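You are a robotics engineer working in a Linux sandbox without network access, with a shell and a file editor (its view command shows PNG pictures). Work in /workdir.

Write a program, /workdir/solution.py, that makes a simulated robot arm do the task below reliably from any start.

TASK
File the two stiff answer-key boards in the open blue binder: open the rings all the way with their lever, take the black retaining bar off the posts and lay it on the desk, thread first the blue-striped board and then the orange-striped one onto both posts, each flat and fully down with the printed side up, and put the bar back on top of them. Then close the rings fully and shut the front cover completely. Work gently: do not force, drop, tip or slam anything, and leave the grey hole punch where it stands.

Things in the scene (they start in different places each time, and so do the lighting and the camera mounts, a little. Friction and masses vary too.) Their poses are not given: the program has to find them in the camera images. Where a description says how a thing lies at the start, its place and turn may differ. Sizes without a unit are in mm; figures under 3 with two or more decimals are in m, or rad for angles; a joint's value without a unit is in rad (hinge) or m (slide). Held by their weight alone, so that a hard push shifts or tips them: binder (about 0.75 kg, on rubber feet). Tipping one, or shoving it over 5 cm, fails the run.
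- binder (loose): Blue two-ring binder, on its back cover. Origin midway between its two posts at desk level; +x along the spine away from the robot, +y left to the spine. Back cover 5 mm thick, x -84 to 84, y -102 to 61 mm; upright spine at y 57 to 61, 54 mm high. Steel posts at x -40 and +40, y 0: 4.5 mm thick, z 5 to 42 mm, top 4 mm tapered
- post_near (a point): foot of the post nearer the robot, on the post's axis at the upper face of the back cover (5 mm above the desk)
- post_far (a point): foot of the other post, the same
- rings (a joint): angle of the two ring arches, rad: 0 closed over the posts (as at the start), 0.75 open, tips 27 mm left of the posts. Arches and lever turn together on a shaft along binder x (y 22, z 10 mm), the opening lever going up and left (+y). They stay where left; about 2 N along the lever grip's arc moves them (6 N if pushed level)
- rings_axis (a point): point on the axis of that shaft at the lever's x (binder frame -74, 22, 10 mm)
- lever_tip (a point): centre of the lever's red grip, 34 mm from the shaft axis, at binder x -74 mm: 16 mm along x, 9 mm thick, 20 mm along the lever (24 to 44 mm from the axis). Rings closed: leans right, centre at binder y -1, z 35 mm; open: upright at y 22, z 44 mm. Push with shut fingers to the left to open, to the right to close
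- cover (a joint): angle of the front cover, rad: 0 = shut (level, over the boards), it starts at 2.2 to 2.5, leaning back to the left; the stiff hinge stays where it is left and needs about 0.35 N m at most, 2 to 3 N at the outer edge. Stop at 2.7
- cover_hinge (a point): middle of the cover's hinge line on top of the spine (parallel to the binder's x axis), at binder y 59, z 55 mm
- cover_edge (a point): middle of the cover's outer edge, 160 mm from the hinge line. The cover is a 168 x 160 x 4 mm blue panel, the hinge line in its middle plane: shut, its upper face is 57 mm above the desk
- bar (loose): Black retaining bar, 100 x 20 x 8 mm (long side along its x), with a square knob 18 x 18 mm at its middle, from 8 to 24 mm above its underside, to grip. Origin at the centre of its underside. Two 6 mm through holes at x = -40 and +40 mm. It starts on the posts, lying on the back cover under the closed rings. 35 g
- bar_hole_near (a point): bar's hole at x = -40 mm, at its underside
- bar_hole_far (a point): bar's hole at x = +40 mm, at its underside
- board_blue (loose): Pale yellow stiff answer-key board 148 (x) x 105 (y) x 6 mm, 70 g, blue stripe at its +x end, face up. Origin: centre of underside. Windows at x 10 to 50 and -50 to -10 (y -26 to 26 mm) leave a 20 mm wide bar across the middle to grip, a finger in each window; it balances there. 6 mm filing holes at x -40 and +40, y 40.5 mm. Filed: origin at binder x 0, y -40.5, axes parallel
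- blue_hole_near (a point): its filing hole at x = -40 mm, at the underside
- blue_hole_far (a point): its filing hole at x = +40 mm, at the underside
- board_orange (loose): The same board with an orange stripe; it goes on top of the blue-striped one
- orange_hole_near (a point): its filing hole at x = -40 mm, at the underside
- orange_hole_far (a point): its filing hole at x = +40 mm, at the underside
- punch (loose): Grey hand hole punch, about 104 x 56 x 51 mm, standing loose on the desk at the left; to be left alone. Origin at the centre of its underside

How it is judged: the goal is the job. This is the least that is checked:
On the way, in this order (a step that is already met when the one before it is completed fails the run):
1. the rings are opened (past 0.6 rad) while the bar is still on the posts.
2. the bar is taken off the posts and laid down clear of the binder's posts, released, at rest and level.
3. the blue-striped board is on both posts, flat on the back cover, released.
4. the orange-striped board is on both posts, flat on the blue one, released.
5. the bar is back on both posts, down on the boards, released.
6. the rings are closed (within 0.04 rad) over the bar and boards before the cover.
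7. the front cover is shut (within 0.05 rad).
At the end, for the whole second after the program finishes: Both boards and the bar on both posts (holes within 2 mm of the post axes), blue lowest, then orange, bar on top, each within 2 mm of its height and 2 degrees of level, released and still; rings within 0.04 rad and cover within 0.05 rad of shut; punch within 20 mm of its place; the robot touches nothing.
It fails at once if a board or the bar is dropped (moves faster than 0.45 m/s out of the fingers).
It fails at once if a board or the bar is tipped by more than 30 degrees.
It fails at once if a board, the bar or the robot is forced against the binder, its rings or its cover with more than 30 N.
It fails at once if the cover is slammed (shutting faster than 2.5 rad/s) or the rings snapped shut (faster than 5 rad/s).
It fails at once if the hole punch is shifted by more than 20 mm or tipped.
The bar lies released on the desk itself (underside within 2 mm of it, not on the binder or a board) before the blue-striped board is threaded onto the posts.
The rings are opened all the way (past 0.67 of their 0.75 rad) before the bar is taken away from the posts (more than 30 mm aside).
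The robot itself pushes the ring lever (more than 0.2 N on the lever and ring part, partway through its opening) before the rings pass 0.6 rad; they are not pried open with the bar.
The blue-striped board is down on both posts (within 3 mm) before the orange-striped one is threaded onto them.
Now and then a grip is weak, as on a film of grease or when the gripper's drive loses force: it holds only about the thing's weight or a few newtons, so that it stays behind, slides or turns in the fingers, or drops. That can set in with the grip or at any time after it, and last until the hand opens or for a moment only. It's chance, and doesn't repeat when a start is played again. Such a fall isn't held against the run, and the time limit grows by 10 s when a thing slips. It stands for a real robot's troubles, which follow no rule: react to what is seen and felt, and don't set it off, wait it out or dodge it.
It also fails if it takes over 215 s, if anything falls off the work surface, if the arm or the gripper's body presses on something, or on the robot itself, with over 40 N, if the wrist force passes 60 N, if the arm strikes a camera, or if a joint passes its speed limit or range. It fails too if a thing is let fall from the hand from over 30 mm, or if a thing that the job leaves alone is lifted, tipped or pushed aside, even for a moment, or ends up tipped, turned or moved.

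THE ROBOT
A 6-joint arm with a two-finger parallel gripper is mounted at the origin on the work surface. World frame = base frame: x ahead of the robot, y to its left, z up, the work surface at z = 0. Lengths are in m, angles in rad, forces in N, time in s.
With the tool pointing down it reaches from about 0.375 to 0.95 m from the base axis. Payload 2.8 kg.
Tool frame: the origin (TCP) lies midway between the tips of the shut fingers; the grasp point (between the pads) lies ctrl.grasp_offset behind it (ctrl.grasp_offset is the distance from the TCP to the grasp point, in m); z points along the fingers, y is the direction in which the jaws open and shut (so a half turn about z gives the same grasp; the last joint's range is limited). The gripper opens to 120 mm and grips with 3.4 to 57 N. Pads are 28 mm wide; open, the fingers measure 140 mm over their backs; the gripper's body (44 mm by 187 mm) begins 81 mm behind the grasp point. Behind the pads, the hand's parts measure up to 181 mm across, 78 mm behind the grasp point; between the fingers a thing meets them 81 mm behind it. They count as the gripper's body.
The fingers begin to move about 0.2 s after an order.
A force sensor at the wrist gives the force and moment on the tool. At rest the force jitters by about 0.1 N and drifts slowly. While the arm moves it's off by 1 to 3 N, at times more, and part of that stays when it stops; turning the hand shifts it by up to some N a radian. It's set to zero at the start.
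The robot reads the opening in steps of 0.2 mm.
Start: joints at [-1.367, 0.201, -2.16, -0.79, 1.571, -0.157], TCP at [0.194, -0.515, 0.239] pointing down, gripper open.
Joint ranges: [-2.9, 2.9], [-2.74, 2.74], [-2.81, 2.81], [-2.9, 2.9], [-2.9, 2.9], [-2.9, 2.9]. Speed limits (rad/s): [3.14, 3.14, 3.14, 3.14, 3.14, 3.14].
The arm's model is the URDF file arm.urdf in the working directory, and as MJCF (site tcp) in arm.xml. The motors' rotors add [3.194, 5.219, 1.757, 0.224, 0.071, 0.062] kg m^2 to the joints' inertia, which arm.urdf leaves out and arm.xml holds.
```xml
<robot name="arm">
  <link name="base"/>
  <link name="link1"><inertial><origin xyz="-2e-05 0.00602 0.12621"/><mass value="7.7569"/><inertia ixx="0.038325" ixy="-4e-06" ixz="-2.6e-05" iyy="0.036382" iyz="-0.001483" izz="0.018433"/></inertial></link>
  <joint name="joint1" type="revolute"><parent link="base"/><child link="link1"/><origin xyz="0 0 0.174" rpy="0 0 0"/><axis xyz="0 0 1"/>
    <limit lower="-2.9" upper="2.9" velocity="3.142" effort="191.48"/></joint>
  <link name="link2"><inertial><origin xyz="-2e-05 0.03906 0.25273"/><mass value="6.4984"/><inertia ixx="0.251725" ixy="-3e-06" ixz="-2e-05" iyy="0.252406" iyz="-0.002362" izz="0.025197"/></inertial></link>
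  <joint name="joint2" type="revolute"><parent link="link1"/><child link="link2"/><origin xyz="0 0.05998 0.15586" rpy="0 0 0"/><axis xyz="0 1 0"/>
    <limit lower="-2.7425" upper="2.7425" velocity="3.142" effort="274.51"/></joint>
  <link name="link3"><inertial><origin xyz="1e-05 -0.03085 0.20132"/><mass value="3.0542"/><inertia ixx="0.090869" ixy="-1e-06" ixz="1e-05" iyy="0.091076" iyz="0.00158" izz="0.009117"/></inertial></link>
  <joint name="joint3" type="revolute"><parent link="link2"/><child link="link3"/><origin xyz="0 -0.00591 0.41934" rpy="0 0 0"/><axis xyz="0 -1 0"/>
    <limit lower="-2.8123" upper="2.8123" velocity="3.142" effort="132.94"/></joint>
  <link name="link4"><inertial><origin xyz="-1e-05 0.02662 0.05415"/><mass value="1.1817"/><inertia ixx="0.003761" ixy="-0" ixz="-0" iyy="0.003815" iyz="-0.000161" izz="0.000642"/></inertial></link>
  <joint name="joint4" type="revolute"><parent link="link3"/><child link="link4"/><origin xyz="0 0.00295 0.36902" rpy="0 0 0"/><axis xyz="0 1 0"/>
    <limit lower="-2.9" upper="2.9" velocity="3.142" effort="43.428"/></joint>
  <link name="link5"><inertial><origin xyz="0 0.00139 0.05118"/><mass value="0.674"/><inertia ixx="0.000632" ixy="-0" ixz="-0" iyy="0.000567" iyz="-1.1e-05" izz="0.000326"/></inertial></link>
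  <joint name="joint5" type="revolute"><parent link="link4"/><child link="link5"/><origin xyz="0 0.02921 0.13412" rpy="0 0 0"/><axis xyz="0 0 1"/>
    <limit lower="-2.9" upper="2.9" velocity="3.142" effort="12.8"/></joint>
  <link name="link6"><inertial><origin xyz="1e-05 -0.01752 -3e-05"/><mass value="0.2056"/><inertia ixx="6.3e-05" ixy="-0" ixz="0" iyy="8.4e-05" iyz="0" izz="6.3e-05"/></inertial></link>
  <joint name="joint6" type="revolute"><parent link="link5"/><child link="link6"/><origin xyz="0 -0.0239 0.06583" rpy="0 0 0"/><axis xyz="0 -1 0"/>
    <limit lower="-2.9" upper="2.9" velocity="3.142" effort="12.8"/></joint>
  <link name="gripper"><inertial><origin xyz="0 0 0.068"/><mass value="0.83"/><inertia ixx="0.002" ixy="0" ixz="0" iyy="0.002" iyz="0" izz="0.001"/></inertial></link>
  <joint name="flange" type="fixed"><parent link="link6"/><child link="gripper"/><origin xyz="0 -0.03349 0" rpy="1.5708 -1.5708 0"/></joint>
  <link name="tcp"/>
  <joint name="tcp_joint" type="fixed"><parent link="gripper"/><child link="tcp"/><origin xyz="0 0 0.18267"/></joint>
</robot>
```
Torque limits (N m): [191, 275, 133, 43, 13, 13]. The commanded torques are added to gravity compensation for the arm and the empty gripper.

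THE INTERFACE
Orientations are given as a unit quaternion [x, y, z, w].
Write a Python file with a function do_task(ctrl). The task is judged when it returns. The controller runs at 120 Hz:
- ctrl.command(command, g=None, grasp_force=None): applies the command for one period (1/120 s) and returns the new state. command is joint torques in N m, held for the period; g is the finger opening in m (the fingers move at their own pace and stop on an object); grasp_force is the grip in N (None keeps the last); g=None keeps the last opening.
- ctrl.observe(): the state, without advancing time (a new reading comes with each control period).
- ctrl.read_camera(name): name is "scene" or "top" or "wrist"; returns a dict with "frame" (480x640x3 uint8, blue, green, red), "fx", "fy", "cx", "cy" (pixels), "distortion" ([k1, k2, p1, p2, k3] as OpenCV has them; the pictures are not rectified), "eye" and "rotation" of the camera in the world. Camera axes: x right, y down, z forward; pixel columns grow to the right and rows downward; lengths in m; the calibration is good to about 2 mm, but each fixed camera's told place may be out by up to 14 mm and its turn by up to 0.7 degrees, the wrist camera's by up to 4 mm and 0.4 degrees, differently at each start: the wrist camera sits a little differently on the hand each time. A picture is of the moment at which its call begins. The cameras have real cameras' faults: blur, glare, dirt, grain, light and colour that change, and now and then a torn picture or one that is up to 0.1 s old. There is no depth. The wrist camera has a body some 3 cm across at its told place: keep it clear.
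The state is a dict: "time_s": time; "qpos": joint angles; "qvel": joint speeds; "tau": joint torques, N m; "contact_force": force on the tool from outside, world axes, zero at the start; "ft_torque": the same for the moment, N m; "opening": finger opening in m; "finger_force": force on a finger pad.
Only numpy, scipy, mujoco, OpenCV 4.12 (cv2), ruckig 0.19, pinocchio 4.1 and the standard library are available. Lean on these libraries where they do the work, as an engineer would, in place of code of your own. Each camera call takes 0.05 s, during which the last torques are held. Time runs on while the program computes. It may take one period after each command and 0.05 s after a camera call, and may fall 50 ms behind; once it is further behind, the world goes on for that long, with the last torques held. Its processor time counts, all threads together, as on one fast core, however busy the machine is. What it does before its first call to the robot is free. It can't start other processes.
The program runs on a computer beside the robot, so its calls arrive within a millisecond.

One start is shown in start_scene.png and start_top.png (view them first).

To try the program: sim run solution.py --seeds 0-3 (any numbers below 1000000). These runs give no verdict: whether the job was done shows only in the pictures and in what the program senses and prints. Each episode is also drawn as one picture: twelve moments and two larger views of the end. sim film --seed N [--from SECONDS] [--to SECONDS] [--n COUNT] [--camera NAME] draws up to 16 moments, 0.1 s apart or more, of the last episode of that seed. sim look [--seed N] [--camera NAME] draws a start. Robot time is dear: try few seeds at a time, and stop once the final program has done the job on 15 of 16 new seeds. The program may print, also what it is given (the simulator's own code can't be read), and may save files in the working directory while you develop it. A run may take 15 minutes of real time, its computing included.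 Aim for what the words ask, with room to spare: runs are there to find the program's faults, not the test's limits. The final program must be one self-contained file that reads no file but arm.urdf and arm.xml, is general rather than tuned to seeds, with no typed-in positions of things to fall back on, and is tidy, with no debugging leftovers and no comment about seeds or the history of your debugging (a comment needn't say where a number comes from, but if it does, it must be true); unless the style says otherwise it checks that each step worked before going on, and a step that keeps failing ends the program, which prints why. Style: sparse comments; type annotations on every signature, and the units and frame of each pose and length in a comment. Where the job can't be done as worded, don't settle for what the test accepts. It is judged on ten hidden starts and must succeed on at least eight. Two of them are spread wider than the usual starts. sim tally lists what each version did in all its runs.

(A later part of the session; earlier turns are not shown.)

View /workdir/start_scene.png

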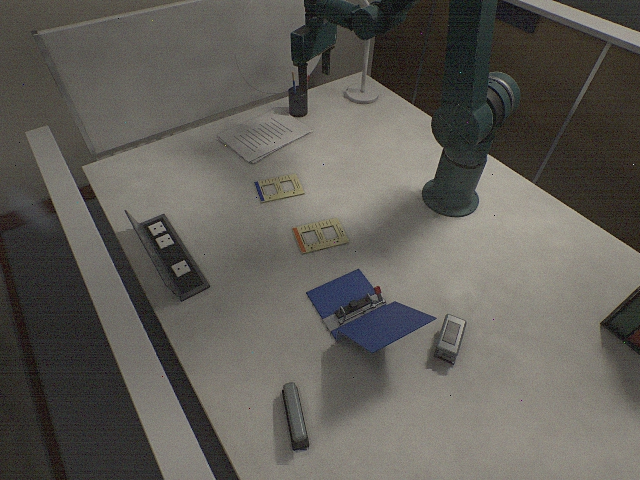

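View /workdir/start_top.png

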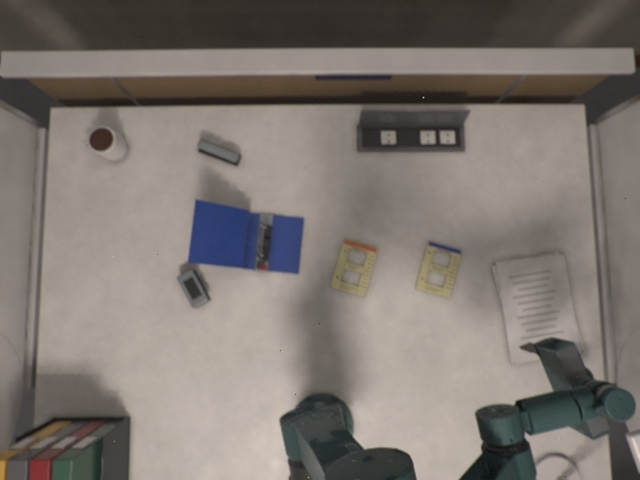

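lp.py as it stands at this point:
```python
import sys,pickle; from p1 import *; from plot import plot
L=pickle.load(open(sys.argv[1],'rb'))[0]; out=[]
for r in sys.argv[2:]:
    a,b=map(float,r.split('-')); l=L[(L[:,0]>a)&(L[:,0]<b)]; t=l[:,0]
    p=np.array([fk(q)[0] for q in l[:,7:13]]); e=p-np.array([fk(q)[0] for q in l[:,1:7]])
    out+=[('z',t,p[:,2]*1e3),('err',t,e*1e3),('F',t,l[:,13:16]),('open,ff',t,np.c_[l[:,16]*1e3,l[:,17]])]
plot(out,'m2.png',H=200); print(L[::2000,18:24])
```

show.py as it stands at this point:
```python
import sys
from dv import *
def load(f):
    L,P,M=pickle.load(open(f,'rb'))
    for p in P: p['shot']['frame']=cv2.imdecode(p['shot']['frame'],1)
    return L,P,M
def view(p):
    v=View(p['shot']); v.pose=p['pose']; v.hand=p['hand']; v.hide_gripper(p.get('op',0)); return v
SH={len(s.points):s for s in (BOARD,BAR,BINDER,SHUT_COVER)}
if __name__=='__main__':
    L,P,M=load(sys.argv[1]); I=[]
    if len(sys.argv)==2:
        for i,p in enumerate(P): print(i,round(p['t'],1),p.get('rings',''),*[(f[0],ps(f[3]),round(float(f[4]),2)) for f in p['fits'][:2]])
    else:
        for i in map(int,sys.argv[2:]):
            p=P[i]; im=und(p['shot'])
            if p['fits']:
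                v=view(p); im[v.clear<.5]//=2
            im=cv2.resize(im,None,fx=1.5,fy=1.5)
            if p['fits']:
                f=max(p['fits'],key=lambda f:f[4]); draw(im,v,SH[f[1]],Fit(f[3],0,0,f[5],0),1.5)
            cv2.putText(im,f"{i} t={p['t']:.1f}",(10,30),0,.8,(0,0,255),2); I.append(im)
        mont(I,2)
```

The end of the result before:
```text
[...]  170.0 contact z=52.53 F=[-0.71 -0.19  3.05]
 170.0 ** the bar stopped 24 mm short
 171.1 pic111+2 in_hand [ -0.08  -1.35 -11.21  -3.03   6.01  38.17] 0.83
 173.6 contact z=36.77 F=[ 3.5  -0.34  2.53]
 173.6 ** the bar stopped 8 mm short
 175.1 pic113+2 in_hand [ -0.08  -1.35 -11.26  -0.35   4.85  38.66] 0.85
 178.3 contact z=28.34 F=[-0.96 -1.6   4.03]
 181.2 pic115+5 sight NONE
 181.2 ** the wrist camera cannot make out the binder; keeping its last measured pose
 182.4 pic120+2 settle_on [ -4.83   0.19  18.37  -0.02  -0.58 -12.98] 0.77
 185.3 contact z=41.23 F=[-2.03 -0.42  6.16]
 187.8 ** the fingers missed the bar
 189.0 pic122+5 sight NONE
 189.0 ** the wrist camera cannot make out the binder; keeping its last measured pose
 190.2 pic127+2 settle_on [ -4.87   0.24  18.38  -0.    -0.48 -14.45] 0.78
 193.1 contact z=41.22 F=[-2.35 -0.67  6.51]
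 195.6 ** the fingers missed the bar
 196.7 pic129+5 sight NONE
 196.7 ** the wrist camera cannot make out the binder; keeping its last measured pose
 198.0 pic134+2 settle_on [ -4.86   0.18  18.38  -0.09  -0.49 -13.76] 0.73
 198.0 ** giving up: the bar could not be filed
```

```bash
cd /workdir; f=$(ls d/r_*.pkl); python3 lp.py $f 19-26 106-116 >/dev/null; cp m2.png m3.png; python3 show.py d/old/r_4187_-13.pkl 20 25; mv m.png m2.png; python3 show.py $f 40 75 77 79 88 120; python3 show.py d/old/r_4187_-13.pkl | tail -12
```

View /workdir/m.png

View /workdir/m2.png

View /workdir/m3.png

```text
16 15.2  ('blue', array([ 545.14,  156.29,    0.5 ,    0.01,   -0.01, -103.26]), 0.99) ('blue', array([ 545.14,  156.29,    0.49,    0.02,   -0.01, -103.28]), 0.99)
17 15.2  ('blue', array([ 545.15,  156.28,    0.5 ,    0.02,   -0.01, -103.35]), 0.99) ('blue', array([ 545.16,  156.28,    0.5 ,    0.02,   -0.01, -103.36]), 0.99)
18 16.0  ('blue', array([ 545.14,  156.14,    0.49,    0.05,    0.02, -102.77]), 0.97) ('blue', array([ 545.14,  156.14,    0.49,    0.05,    0.02, -102.77]), 0.97)
19 16.0  ('blue', array([ 545.13,  156.15,    0.49,    0.06,    0.02, -102.82]), 0.97) ('blue', array([ 545.13,  156.15,    0.48,    0.06,    0.02, -102.83]), 0.97)
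20 16.4 0.020000000000000157
21 16.4 0.020000000000000157
22 16.4 0.015000000000000152
23 26.2  ('blue', array([ 545.13,  156.19,    0.42,    0.08,    0.05, -102.71]), 0.93) ('blue', array([ 545.13,  156.19,    0.42,    0.08,    0.05, -102.7 ]), 0.93)
24 26.2  ('blue', array([ 545.12,  156.19,    0.43,    0.08,    0.05, -102.71]), 0.94) ('blue', array([ 545.12,  156.19,    0.42,    0.08,    0.05, -102.7 ]), 0.94)
25 26.6 nan
26 26.6 nan
27 26.6 nan
```

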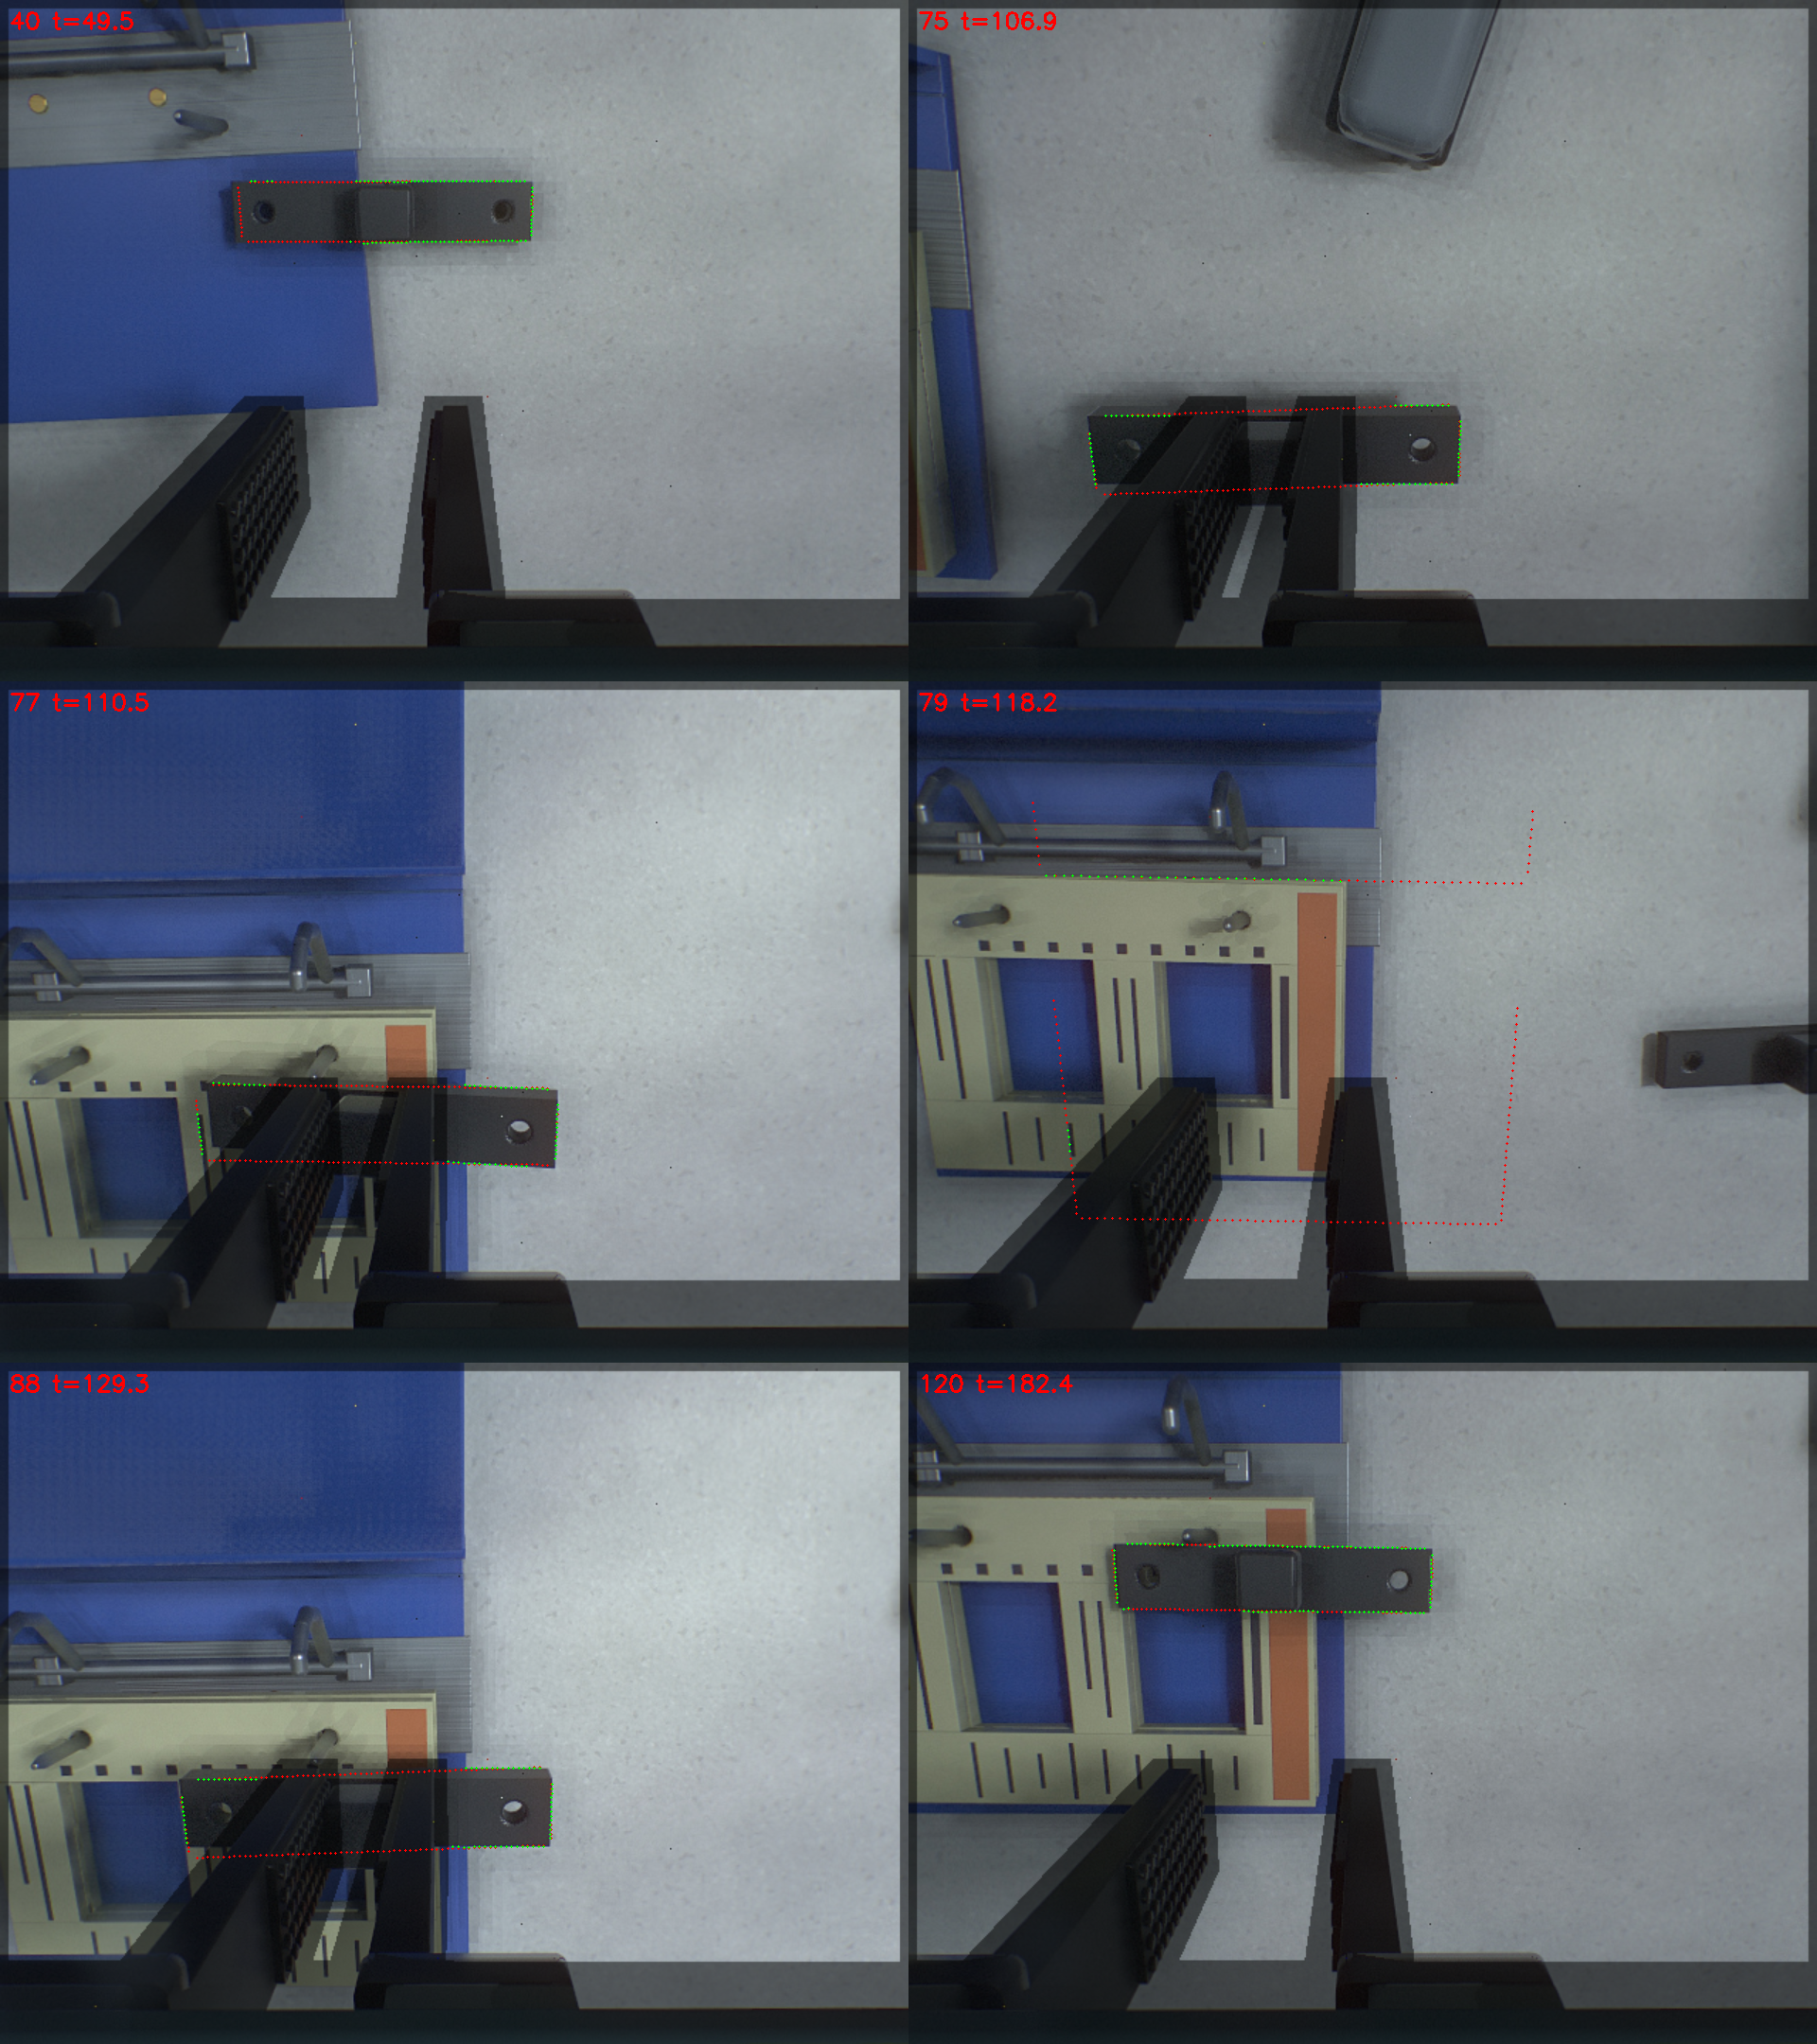

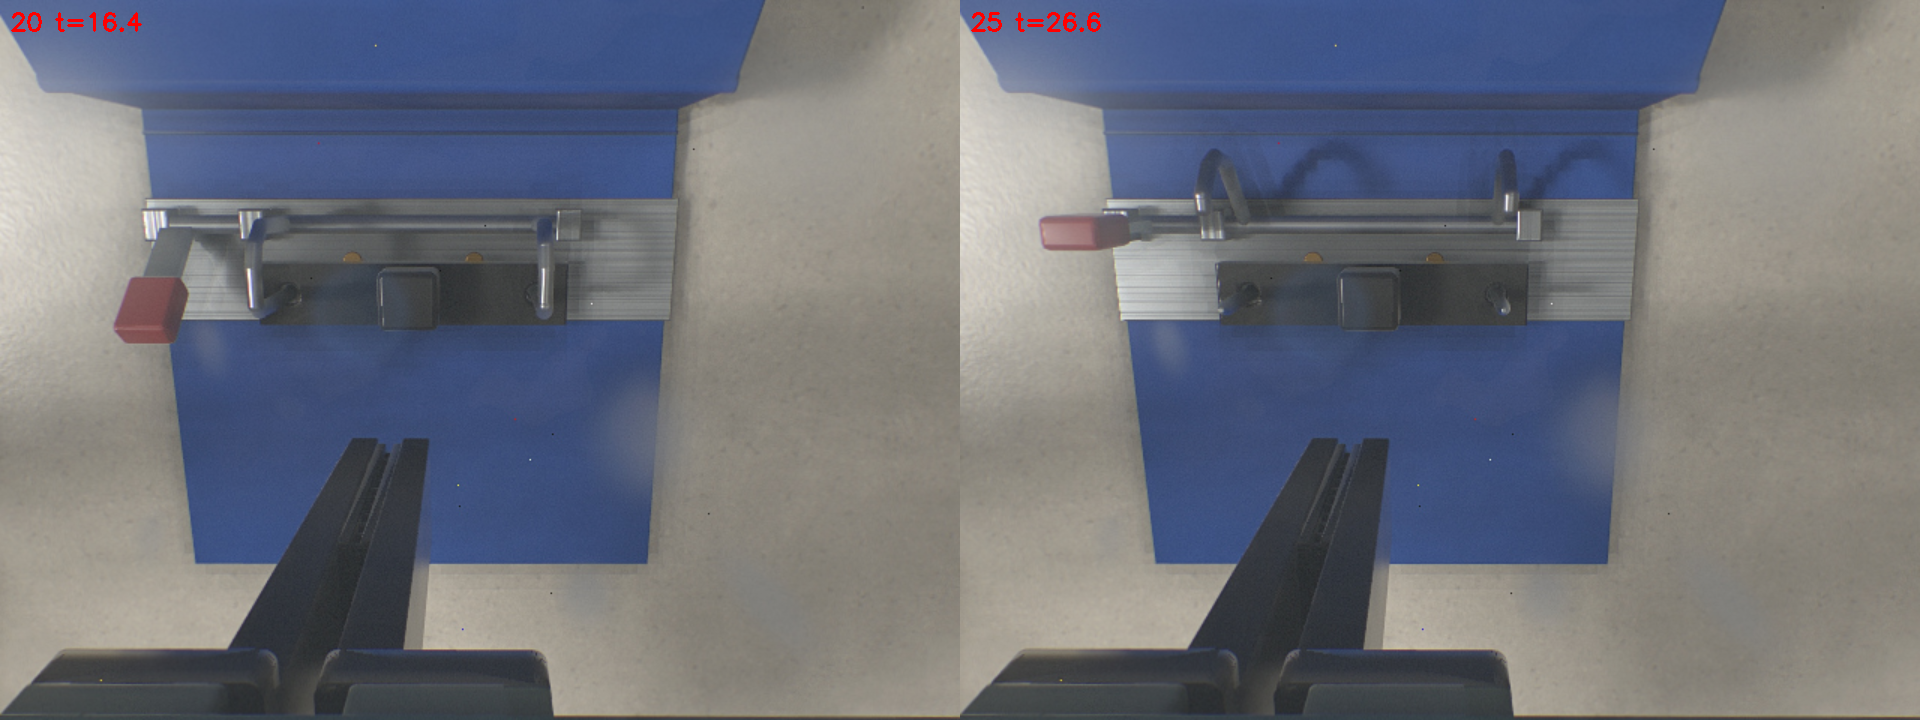

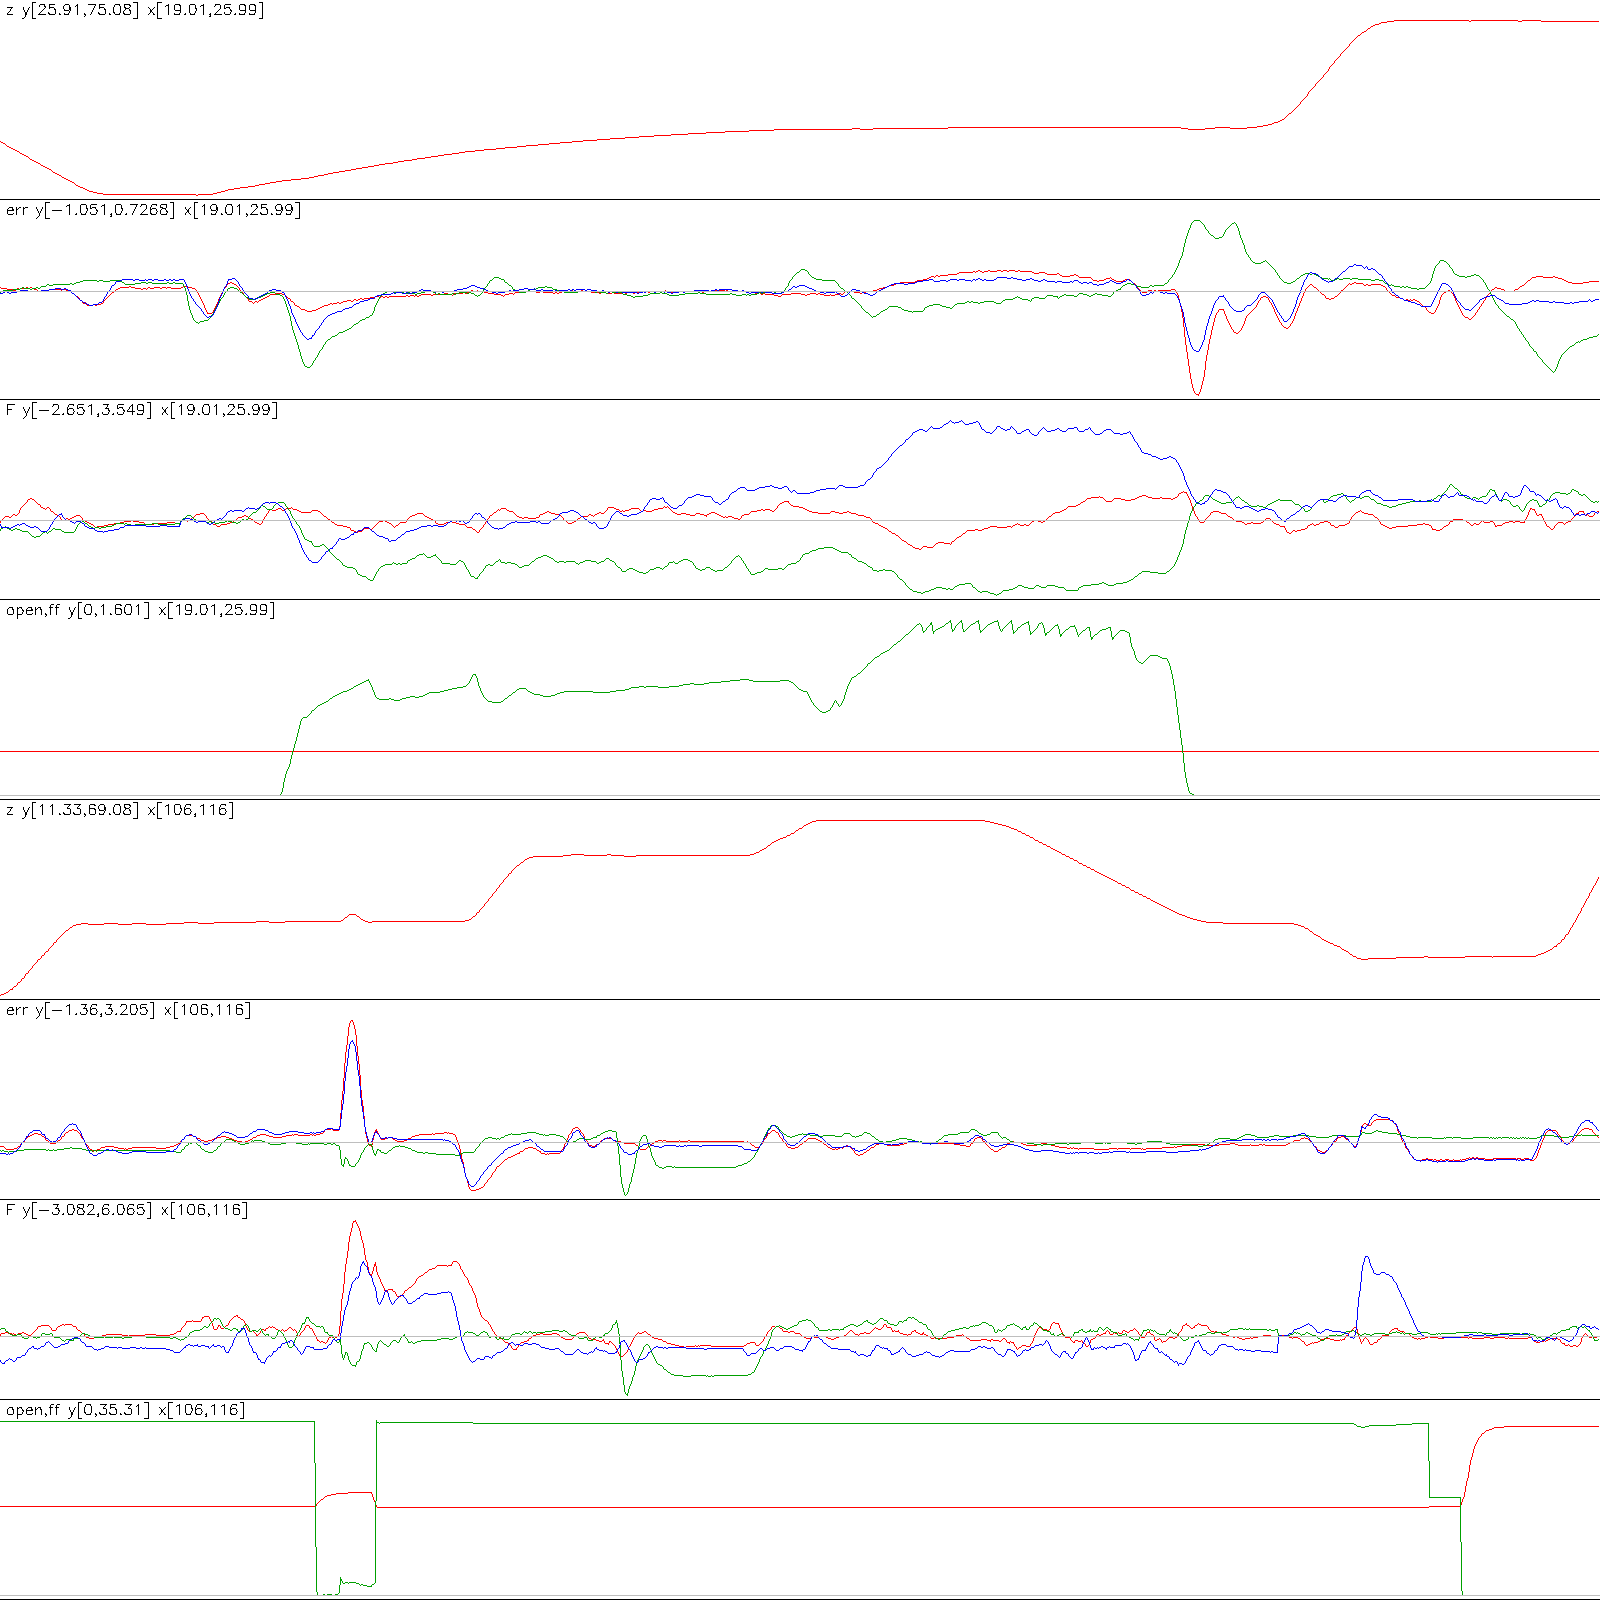

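```bash
cd /workdir; f=$(ls d/r_*.pkl); python3 show.py $f | sed -n '21,23p;26,28p;31,33p'; python3 show.py $f 20 25
```

View /workdir/m.png

```text
20 16.5 0.010000000000000148
21 16.5 0.010000000000000148
22 16.5 0.010000000000000148
25 27.0 0.48000000000000054
26 27.0 0.48000000000000054
27 27.0 0.48000000000000054
30 35.6 0.7600000000000008
31 35.6 0.7600000000000008
32 35.6 0.7600000000000008
```

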